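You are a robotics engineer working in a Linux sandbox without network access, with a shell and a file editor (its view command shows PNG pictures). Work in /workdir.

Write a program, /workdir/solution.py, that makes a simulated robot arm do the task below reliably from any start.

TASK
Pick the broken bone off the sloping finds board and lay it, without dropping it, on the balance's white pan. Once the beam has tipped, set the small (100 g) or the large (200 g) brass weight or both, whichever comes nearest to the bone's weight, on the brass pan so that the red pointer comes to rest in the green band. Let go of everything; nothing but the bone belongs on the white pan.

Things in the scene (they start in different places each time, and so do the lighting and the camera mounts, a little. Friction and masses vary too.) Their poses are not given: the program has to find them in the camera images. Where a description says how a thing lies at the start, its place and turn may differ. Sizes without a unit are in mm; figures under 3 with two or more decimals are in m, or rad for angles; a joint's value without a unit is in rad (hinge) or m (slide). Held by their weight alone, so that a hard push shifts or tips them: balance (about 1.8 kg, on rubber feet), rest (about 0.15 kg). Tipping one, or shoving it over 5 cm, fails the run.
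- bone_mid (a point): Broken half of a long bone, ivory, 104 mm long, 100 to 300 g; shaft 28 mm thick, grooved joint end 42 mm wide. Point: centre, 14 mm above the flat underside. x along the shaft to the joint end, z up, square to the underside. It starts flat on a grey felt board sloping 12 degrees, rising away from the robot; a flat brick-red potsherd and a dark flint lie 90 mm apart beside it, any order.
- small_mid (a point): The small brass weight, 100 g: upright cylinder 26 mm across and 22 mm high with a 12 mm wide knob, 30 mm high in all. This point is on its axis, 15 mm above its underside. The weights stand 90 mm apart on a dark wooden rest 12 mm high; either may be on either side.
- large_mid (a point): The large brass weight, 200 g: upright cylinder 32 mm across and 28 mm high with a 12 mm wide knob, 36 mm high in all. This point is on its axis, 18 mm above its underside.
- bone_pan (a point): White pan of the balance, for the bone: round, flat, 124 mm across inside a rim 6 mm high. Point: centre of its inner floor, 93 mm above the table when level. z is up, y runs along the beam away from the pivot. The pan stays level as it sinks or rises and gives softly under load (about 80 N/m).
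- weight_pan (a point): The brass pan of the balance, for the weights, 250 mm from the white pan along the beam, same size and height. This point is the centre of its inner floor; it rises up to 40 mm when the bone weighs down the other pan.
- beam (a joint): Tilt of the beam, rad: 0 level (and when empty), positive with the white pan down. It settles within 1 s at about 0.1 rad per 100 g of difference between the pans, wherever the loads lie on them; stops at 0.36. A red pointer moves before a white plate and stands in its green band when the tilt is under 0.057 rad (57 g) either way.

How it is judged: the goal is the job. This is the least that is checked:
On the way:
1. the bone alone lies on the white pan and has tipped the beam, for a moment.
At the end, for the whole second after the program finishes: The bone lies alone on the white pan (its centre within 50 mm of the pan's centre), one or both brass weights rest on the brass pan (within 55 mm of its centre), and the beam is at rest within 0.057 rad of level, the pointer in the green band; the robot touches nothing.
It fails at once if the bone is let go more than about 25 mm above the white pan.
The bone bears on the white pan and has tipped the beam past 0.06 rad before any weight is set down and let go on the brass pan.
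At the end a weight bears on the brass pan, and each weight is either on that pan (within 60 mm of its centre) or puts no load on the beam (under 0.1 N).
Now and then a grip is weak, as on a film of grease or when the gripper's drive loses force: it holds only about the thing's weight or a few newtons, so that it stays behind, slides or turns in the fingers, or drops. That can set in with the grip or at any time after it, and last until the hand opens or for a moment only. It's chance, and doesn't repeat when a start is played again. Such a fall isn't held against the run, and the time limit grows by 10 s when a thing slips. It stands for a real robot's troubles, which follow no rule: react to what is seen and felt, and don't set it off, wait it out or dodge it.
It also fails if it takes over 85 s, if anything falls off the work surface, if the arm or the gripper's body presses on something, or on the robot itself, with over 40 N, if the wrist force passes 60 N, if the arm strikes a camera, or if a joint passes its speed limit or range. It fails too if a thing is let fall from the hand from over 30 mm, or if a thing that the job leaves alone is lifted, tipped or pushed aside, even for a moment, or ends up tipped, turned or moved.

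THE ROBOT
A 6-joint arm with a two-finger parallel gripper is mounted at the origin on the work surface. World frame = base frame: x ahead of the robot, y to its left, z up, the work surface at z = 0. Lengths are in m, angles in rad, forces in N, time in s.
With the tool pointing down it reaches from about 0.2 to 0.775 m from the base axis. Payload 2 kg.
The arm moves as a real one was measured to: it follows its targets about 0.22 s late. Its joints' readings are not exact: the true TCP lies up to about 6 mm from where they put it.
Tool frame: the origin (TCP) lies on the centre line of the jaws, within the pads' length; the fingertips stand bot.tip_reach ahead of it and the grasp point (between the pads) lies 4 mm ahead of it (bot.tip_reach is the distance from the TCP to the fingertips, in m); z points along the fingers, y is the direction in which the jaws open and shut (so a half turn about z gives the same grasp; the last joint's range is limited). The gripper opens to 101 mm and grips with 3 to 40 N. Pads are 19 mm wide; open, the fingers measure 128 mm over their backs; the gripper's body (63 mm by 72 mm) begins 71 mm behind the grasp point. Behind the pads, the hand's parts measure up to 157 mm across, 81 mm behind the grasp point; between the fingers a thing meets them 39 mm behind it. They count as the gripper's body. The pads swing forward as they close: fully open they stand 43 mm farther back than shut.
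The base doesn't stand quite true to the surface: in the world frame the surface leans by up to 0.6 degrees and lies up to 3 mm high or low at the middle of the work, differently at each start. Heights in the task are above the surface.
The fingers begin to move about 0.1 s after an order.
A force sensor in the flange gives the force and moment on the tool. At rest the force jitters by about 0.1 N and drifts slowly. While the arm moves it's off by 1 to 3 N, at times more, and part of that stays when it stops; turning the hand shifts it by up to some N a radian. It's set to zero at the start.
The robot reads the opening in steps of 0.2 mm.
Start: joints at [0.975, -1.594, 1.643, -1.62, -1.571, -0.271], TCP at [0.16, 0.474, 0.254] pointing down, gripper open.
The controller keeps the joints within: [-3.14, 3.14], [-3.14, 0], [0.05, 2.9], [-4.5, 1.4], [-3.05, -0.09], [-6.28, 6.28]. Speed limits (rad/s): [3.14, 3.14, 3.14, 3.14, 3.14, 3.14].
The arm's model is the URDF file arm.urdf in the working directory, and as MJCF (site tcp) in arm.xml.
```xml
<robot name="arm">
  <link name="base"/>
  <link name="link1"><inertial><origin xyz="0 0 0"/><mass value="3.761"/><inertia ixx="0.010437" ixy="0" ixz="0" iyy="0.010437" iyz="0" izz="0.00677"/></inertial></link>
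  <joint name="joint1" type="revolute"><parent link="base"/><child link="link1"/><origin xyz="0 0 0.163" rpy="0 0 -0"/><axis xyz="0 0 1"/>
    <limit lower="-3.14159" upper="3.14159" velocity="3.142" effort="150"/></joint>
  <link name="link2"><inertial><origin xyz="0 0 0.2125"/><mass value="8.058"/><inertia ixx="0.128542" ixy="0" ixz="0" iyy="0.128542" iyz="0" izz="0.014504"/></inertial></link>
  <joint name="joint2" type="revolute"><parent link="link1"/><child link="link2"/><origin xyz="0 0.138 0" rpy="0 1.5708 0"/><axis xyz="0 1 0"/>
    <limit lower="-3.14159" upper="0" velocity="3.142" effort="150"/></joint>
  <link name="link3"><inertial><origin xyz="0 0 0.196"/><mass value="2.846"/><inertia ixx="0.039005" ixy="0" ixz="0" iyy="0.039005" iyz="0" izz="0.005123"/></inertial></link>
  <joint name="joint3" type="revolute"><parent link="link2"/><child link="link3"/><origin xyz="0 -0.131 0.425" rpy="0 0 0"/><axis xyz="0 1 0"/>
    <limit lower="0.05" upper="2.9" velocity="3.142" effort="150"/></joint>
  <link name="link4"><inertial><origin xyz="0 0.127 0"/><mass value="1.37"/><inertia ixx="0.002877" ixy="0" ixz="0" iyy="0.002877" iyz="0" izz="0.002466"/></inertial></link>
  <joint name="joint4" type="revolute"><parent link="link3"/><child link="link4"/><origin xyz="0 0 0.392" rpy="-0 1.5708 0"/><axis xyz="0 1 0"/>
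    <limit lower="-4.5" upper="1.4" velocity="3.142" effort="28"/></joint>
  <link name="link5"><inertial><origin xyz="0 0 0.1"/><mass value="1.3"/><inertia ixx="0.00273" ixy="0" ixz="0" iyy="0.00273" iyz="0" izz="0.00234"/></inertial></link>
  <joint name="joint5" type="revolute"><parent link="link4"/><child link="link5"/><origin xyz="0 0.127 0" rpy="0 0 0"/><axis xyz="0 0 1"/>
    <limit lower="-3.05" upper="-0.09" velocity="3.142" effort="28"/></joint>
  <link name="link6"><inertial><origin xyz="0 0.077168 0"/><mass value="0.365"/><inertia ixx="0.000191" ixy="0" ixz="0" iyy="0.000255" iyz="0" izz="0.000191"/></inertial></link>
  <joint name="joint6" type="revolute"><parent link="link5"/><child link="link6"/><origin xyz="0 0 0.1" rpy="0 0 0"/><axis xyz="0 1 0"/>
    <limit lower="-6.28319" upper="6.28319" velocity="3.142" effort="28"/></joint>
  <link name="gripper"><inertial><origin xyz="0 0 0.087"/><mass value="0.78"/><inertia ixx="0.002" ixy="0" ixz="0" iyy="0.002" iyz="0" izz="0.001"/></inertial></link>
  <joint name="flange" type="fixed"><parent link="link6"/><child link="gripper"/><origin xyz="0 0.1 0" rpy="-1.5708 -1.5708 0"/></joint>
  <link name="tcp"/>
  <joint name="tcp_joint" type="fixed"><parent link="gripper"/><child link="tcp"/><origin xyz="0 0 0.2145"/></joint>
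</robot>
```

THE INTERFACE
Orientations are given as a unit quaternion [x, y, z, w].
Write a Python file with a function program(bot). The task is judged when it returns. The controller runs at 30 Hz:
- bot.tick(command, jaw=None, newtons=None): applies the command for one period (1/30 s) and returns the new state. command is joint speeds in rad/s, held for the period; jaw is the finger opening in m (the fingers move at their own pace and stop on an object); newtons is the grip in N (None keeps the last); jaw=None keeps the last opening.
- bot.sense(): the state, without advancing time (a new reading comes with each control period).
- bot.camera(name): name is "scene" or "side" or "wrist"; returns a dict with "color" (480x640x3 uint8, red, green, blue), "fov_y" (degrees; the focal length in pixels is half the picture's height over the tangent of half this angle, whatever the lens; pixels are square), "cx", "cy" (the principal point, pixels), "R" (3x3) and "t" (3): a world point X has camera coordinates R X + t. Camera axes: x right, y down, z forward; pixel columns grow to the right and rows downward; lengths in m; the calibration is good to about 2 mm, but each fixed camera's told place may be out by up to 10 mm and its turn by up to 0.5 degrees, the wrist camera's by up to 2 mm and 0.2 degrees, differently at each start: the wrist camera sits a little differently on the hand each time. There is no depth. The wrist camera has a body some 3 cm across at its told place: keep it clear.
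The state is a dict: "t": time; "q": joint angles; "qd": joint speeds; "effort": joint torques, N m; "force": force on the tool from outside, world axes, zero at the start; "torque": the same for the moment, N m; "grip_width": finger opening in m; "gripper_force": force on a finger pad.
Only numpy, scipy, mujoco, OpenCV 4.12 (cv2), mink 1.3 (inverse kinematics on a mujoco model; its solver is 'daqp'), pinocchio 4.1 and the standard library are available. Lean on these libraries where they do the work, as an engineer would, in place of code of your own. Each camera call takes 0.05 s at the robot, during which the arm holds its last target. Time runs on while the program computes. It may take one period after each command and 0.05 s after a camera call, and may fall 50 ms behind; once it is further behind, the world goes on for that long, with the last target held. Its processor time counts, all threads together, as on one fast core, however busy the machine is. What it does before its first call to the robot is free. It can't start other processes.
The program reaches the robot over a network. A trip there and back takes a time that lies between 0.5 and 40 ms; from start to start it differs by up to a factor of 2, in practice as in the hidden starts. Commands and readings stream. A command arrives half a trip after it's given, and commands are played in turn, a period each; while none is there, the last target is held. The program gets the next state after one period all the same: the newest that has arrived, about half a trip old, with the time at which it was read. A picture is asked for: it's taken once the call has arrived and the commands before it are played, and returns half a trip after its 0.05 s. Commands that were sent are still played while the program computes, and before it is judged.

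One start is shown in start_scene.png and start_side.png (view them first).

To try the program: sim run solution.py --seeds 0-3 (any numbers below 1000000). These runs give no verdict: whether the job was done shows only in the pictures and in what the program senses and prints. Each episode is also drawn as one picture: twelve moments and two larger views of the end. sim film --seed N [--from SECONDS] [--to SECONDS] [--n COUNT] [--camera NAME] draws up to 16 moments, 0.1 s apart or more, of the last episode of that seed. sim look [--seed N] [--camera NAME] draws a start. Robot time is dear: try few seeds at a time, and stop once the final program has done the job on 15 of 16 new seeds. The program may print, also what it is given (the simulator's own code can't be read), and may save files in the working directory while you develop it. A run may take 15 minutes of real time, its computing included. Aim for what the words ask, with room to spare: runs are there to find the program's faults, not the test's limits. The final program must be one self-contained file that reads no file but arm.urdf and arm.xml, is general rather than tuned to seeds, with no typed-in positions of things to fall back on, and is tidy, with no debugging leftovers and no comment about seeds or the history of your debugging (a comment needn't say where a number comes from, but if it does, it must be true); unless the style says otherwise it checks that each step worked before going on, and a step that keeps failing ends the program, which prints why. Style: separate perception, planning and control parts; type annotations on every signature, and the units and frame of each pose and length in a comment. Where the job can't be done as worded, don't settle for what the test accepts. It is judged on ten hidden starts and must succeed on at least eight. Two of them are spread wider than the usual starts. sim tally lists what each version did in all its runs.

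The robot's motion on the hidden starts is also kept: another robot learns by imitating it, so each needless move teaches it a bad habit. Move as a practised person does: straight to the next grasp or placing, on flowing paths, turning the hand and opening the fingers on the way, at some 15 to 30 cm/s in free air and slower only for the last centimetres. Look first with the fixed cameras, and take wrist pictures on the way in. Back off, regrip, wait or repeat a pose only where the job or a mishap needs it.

```bash
cd /workdir; ls -la; cat arm.xml; sim --help; nproc; python -V
```

View /workdir/start_scene.png

View /workdir/start_side.png

```text
total 864
drwxr-xr-x  3 agent agent   4096 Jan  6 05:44 .
drwxr-xr-x 23 root  root    4096 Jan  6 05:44 ..
-rw-r--r--  1 agent agent   2854 Jan  1  1970 arm.urdf
-rw-r--r--  1 agent agent   1909 Jan  1  1970 arm.xml
drwxr-xr-x  2 agent agent   4096 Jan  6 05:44 pics
-rw-r--r--  1 agent agent 457583 Jan  1  1970 start_scene.png
-rw-r--r--  1 agent agent 403772 Jan  1  1970 start_side.png
<mujoco model="arm">
  <compiler angle="radian" eulerseq="XYZ"/>
  <worldbody>
    <body name="link1" pos="0 0 0.163" euler="0 0 -0">
      <joint name="joint1" axis="0 0 1" range="-3.14159 3.14159" armature="2.91"/>
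      <inertial pos="0 0 0" mass="3.761" fullinertia="0.010437 0.010437 0.00677 0 0 0"/>
      <body name="link2" pos="0 0.138 0" euler="0 1.5708 0">
        <joint name="joint2" axis="0 1 0" range="-3.14159 0" armature="2.91"/>
        <inertial pos="0 0 0.2125" mass="8.058" fullinertia="0.128542 0.128542 0.014504 0 0 0"/>
        <body name="link3" pos="0 -0.131 0.425" euler="0 0 0">
          <joint name="joint3" axis="0 1 0" range="0.05 2.9" armature="2.58"/>
          <inertial pos="0 0 0.196" mass="2.846" fullinertia="0.039005 0.039005 0.005123 0 0 0"/>
          <body name="link4" pos="0 0 0.392" euler="-0 1.5708 0">
            <joint name="joint4" axis="0 1 0" range="-4.5 1.4" armature="0.302"/>
            <inertial pos="0 0.127 0" mass="1.37" fullinertia="0.002877 0.002877 0.002466 0 0 0"/>
            <body name="link5" pos="0 0.127 0" euler="0 0 0">
              <joint name="joint5" axis="0 0 1" range="-3.05 -0.09" armature="0.297"/>
              <inertial pos="0 0 0.1" mass="1.3" fullinertia="0.00273 0.00273 0.00234 0 0 0"/>
              <body name="link6" pos="0 0 0.1" euler="0 0 0">
                <joint name="joint6" axis="0 1 0" range="-6.28319 6.28319" armature="0.292"/>
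                <inertial pos="0 0.077168 0" mass="0.365" fullinertia="0.000191 0.000255 0.000191 0 0 0"/>
                <body name="gripper" pos="0 0.1 0" euler="-1.5708 -1.5708 0">
                  <inertial pos="0 0 0.087" mass="0.78" diaginertia="0.002 0.002 0.001"/>
                  <site name="tcp" pos="0 0 0.2145"/>
                </body>
              </body>
            </body>
          </body>
        </body>
      </body>
    </body>
  </worldbody>
</mujoco>usage: sim [-h] {run,look,film,tally} ...

positional arguments:
  {run,look,film,tally}

options:
  -h, --help            show this help message and exit
4
Python 3.13.15
```

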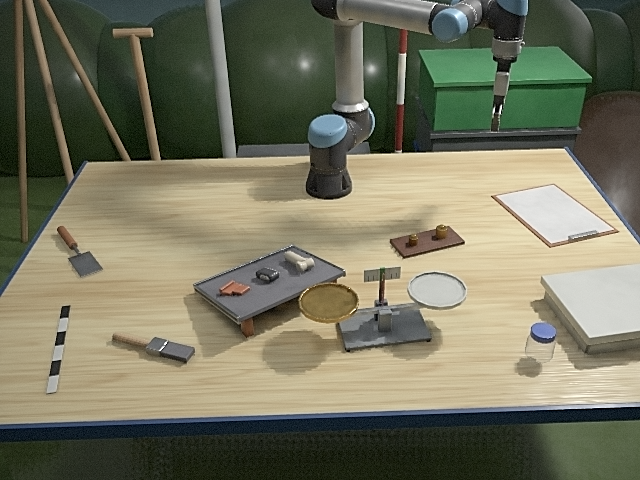

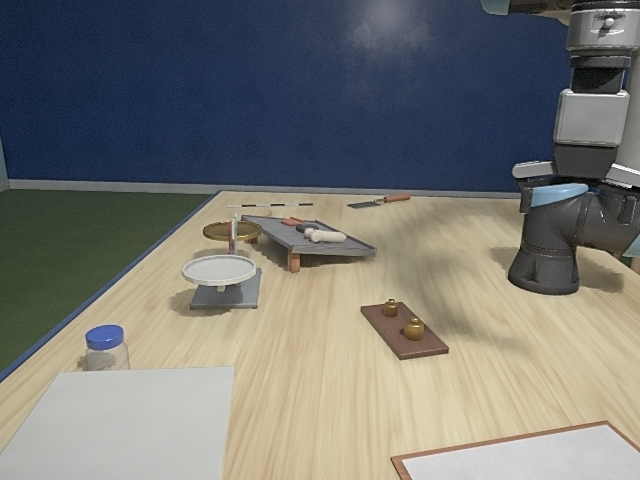

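```bash
cd /workdir; for c in run look film tally; do sim $c --help; done; ls pics; for s in 1 2 3; do sim look --seed $s; done; ls pics
```

```text
usage: sim run [-h] [--seeds SEEDS] [--film] program

positional arguments:
  program

options:
  -h, --help     show this help message and exit
  --seeds SEEDS
  --film
usage: sim look [-h] [--seed SEED] [--camera CAMERA]

options:
  -h, --help       show this help message and exit
  --seed SEED
  --camera CAMERA
usage: sim film [-h] [--seed SEED] [--from START] [--to STOP] [--n N]
                [--camera CAMERA]

options:
  -h, --help       show this help message and exit
  --seed SEED
  --from START
  --to STOP
  --n N
  --camera CAMERA
usage: sim tally [-h] [program]

positional arguments:
  program

options:
  -h, --help  show this help message and exit
picture: /workdir/pics/look_1.png
picture: /workdir/pics/look_2.png
picture: /workdir/pics/look_3.png
look_1.png
look_2.png
look_3.png
```

View /workdir/pics/look_1.png

View /workdir/pics/look_2.png

View /workdir/pics/look_3.png

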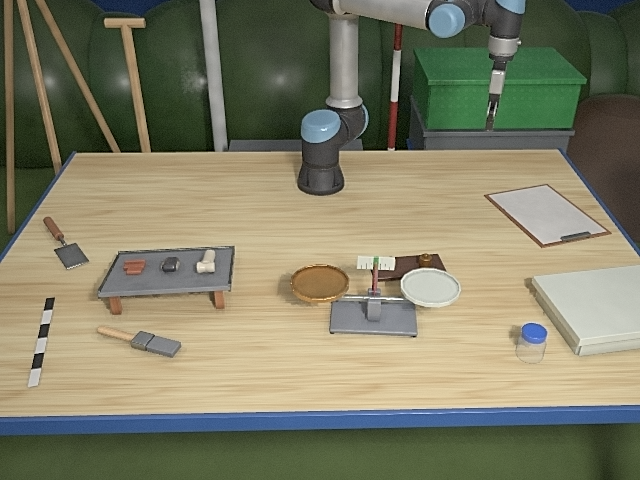

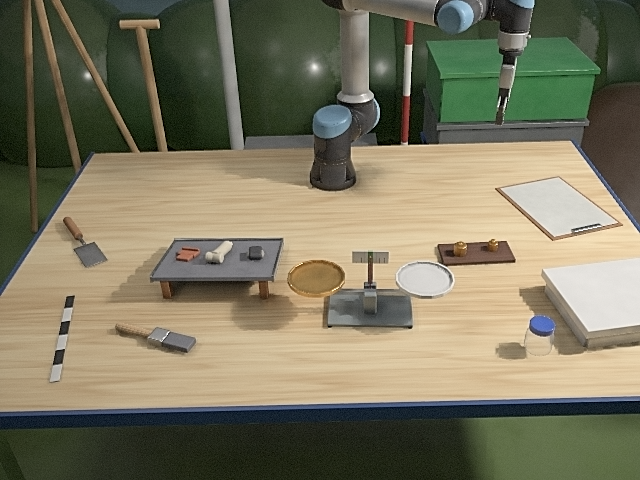

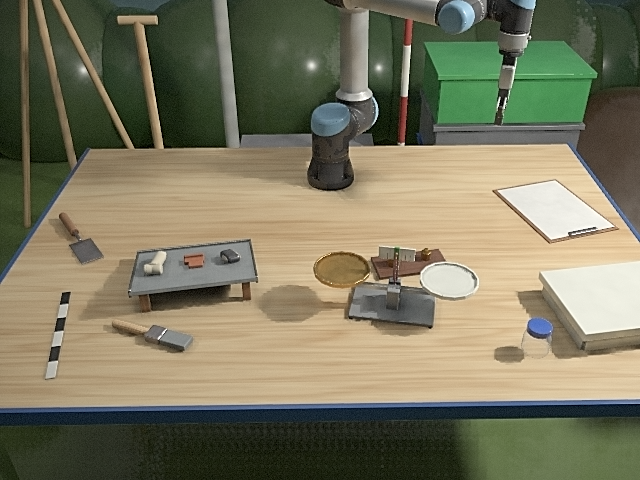

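```bash
cd /workdir; mkdir -p dev data; cat > dev/cap.py <<'E'
import pickle, time, numpy as np
def program(bot):
    d={n:bot.camera(n) for n in ("scene","side","wrist")}
    d['s']=bot.sense(); d['tip']=bot.tip_reach
    print([a for a in dir(bot) if not a.startswith('_')], bot.tip_reach, d['s'])
    for n in ("scene","side","wrist"):
        c=d[n]; print(n,{k:v for k,v in c.items() if k!='color'}, -np.array(c['R']).T@c['t'])
    pickle.dump(d,open('/workdir/data/cap_%d.pkl'%int(time.time()*1000),'wb'))
E
time sim run dev/cap.py --seeds 0-1; ls data pics; sim look --seed 0 --camera wrist
```

```text
seed 0: ran (1.46 s)
  peaks (forces smoothed over 0.04 s; joint_speed as a share of its limit): {'wrist_N': 0.03, 'joint_speed': 0.0}
  printed:
    ['IKError', 'camera', 'sense', 'tick', 'tip_reach'] 0.019 {'t': 0.1583, 'q': array([ 0.9747  , -1.5939  ,  1.6434  , -1.6203  , -1.5708  , -0.271296]), 'qd': array([ 1.24843047e-03, -7.34875023e-04, -3.84175899e-04, -2.10599773e-05,
           -2.57034906e-04,  5.71330062e-04]), 'effort': array([ 4.92908743e-03, -2.16532997e+01, -2.24799289e+01, -2.37321498e+00,
           -1.29310183e-02, -4.68180459e-03]), 'force': array([-0.10495837,  0.09269722, -0.13981893]), 'torque': array([ 6.73277993e-04,  1.20799233e-03, -3.61945533e-05]), 'gripper_force': 0.0, 'grip_width': 0.10087}
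    scene {'fov_y': 40.673549224923185, 'cx': 329.36652108127635, 'cy': 247.32324043704776, 'R': array([[ 0.0110539 ,  0.99983488,  0.01442294],
           [ 0.56385594,  0.00567937, -0.82585363],
           [-0.82579918,  0.01726137, -0.56370006]]), 't': array([-0.01568582, -0.1973661 ,  2.08488143])} [ 1.83315282 -0.01918375  1.0124785 ]
    side {'fov_y': 49.85126072582918, 'cx': 326.26224305679364, 'cy': 238.36895199451044, 'R': array([[-0.99795746, -0.06011617,  0.02160933],
           [-0.03888828,  0.30332543, -0.95209316],
           [ 0.05068153, -0.95098882, -0.30504369]]), 't': array([0.51201025, 0.10968486, 1.14191896])} [0.4573557  1.08346205 0.44170118]
    wrist {'fov_y': 67.71418341335513, 'cx': 322.73930286912685, 'cy': 234.0314895342631, 'R': array([[ 9.47821464e-01, -3.18801601e-01, -1.09776350e-04],
           [-2.88148260e-01, -8.56833971e-01,  4.27558330e-01],
           [-1.36400340e-01, -4.05217330e-01, -9.03987756e-01]]), 't': array([0.01638676, 0.36679661, 0.624821  ])} [0.17538587 0.57269621 0.40800539]
seed 1: ran (1.46 s)
  peaks (forces smoothed over 0.04 s; joint_speed as a share of its limit): {'wrist_N': 0.03, 'joint_speed': 0.0}
  printed:
    ['IKError', 'camera', 'sense', 'tick', 'tip_reach'] 0.019 {'t': 0.1583, 'q': array([ 0.9747  , -1.5939  ,  1.6434  , -1.6203  , -1.5708  , -0.271296]), 'qd': array([-0.00016446,  0.00011865,  0.00089064,  0.00083578,  0.00024355,
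            0.00021876]), 'effort': array([-2.24240936e-01, -2.12460770e+01, -2.25110534e+01, -2.38813692e+00,
           -1.50413181e-02, -1.96888767e-03]), 'force': array([ 0.0083251 ,  0.11984555, -0.04633187]), 'torque': array([-0.00038331, -0.00125109,  0.00068195]), 'gripper_force': 0.0, 'grip_width': 0.10087}
    scene {'fov_y': 40.673549224923185, 'cx': 329.36652108127635, 'cy': 247.32324043704776, 'R': array([[ 0.02893861,  0.9995388 ,  0.00920605],
           [ 0.54664055, -0.00811427, -0.83732805],
           [-0.83686717,  0.02926351, -0.54662325]]), 't': array([-0.02896195, -0.20796821,  2.06835592])} [ 1.84546115 -0.03326628  0.95674045]
    side {'fov_y': 49.85126072582918, 'cx': 326.26224305679364, 'cy': 238.36895199451044, 'R': array([[-0.99907818, -0.04134501, -0.01154898],
           [-0.00168718,  0.30664409, -0.95182275],
           [ 0.04289455, -0.95092586, -0.30643118]]), 't': array([0.51089312, 0.0894193 , 1.16345502])} [0.46066716 1.10006245 0.44753051]
    wrist {'fov_y': 67.71418341335513, 'cx': 322.73930286912685, 'cy': 234.0314895342631, 'R': array([[ 9.47821537e-01, -3.18801385e-01, -1.09795599e-04],
           [-2.88148050e-01, -8.56834018e-01,  4.27558378e-01],
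           [-1.36400280e-01, -4.05217402e-01, -9.03987733e-01]]), 't': array([0.01638758, 0.36679705, 0.62481963])} [0.17538492 0.57269636 0.40800393]
2 run
data:
cap_1799214304047.pkl
cap_1799214304569.pkl

pics:
look_1.png
look_2.png
look_3.png
picture: /workdir/pics/look_4.png

real	0m2.441s
user	0m0.022s
sys	0m0.004s
```

View /workdir/pics/look_4.png

```bash
cd /workdir; cat > dev/k.py <<'E'
import mujoco, numpy as np, pickle, glob
np.set_printoptions(precision=4,suppress=True)
m=mujoco.MjModel.from_xml_path('arm.xml'); d=mujoco.MjData(m)
for f in sorted(glob.glob('data/cap*')):
    c=pickle.load(open(f,'rb'))
    d.qpos[:]=c['s']['q']; mujoco.mj_kinematics(m,d)
    p=d.site_xpos[0]; R=d.site_xmat[0].reshape(3,3)
    print(p,R)
    w=c['wrist']; C=-w['R'].T@w['t']
    print(R.T@(C-p), R.T@w['R'].T)
E
python dev/k.py; sim tally
```

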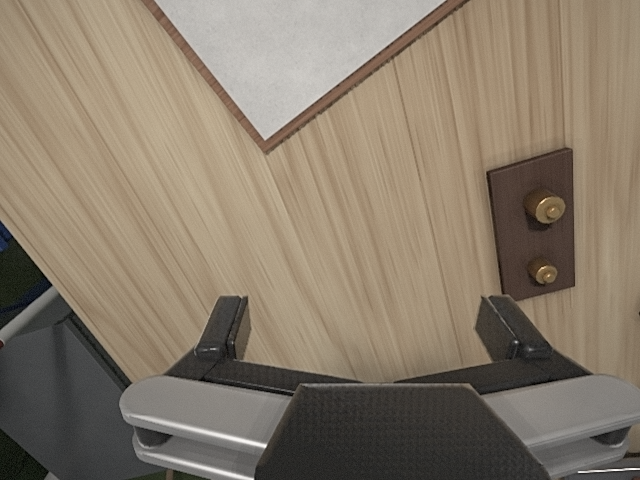

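```text
[0.1595 0.4739 0.254 ] [[ 0.3191  0.9477  0.    ]
 [ 0.9477 -0.3191 -0.    ]
 [-0.      0.     -1.    ]]
[ 0.0987 -0.0165 -0.154 ] [[ 0.0003 -0.904  -0.4276]
 [ 1.      0.0003  0.    ]
 [ 0.0001 -0.4276  0.904 ]]
[0.1595 0.4739 0.254 ] [[ 0.3191  0.9477  0.    ]
 [ 0.9477 -0.3191 -0.    ]
 [-0.      0.     -1.    ]]
[ 0.0987 -0.0165 -0.154 ] [[ 0.0003 -0.904  -0.4276]
 [ 1.      0.0003  0.    ]
 [ 0.0001 -0.4276  0.904 ]]
version 1, dev/cap.py: 2 runs, on seeds 0-1; peak wrist force 0 N, highest fall 0 mm, largest shift of a thing to be left alone 0 mm
The program as it stands hasn't run.
```

```bash
cd /workdir; cat > dev/survey.py <<'E'
import pickle, time, numpy as np, mujoco, mink
from scipy.spatial.transform import Rotation as Rot
m=mujoco.MjModel.from_xml_path('arm.xml')
cfg=mink.Configuration(m); task=mink.FrameTask('tcp','site',1.0,1.0)
def Rof(yaw): return Rot.from_euler('z',yaw).as_matrix()@np.diag([1.,-1,-1])
def ik(p,yaw):
    task.set_target(mink.SE3.from_rotation_and_translation(mink.SO3.from_matrix(Rof(yaw)),p))
    for i in range(3): cfg.integrate_inplace(mink.solve_ik(cfg,[task],1.0,'daqp',1e-8),1.0)
    return cfg.q.copy()
def program(bot):
    out=dict(pics=[],log=[])
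    def snap(n,tag):
        c=bot.camera(n); c['name']=n; c['tag']=tag; c['s']=bot.sense(); out['pics'].append(c)
    for n in ('scene','side','wrist'): snap(n,'start')
    q=bot.sense()['q'].copy(); cfg.update(q)
    T=cfg.get_transform_frame_to_world('tcp','site'); R=T.rotation().as_matrix()
    cur=np.r_[T.translation(),np.arctan2(R[1,0],R[0,0])]
    def tick(qn,jaw=None):
        nonlocal q
        s=bot.tick((qn-q)*30,jaw); q=qn; out['log'].append((q.copy(),s))
    def move(g,T,mid=False):
        nonlocal cur
        g=np.array(g); n=int(T*30)
        for i in range(1,n+1):
            u=i/n; x=cur+(g-cur)*(10*u**3-15*u**4+6*u**5); tick(ik(x[:3],x[3]))
            if mid and i==int(n*.7): snap('wrist','moving')
        cur=g
        for i in range(14): tick(q)
    for g in [(.33,.22,.16,.4),(.42,.15,.27,0),(.6,.2,.24,0),(.6,-.03,.24,0),(.5,-.28,.22,0),(.45,-.32,.2,-.8)]:
        move(g,1.6,True); snap('wrist','still')
        if g[1]==.22:
            for w in (.08,.06,.045,.03,.015,0.,.101):
                for i in range(16): tick(q,w)
                snap('wrist','jaw'); snap('side','jaw')
    pickle.dump(out,open('/workdir/data/sv_%d.pkl'%int(time.time()*1000),'wb'))
E
time sim run dev/survey.py --seeds 0-1; ls data pics
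```

```text
seed 0: ran (19.04 s, 0.05 s of it while the program computed)
  peaks (forces smoothed over 0.04 s; joint_speed as a share of its limit): {'wrist_N': 1.22, 'joint_speed': 0.27}
seed 1: ran (18.96 s)
  peaks (forces smoothed over 0.04 s; joint_speed as a share of its limit): {'wrist_N': 1.11, 'joint_speed': 0.27}
seed 0 drawn, picture: /workdir/pics/film_4_0.png
seed 1 drawn, picture: /workdir/pics/film_4_1.png
2 run
data:
cap_1799214304047.pkl
cap_1799214304569.pkl
sv_1799214392622.pkl
sv_1799214392767.pkl

pics:
film_4_0.png
film_4_1.png
look_1.png
look_2.png
look_3.png
look_4.png

real	0m16.108s
user	0m0.029s
sys	0m0.000s
```

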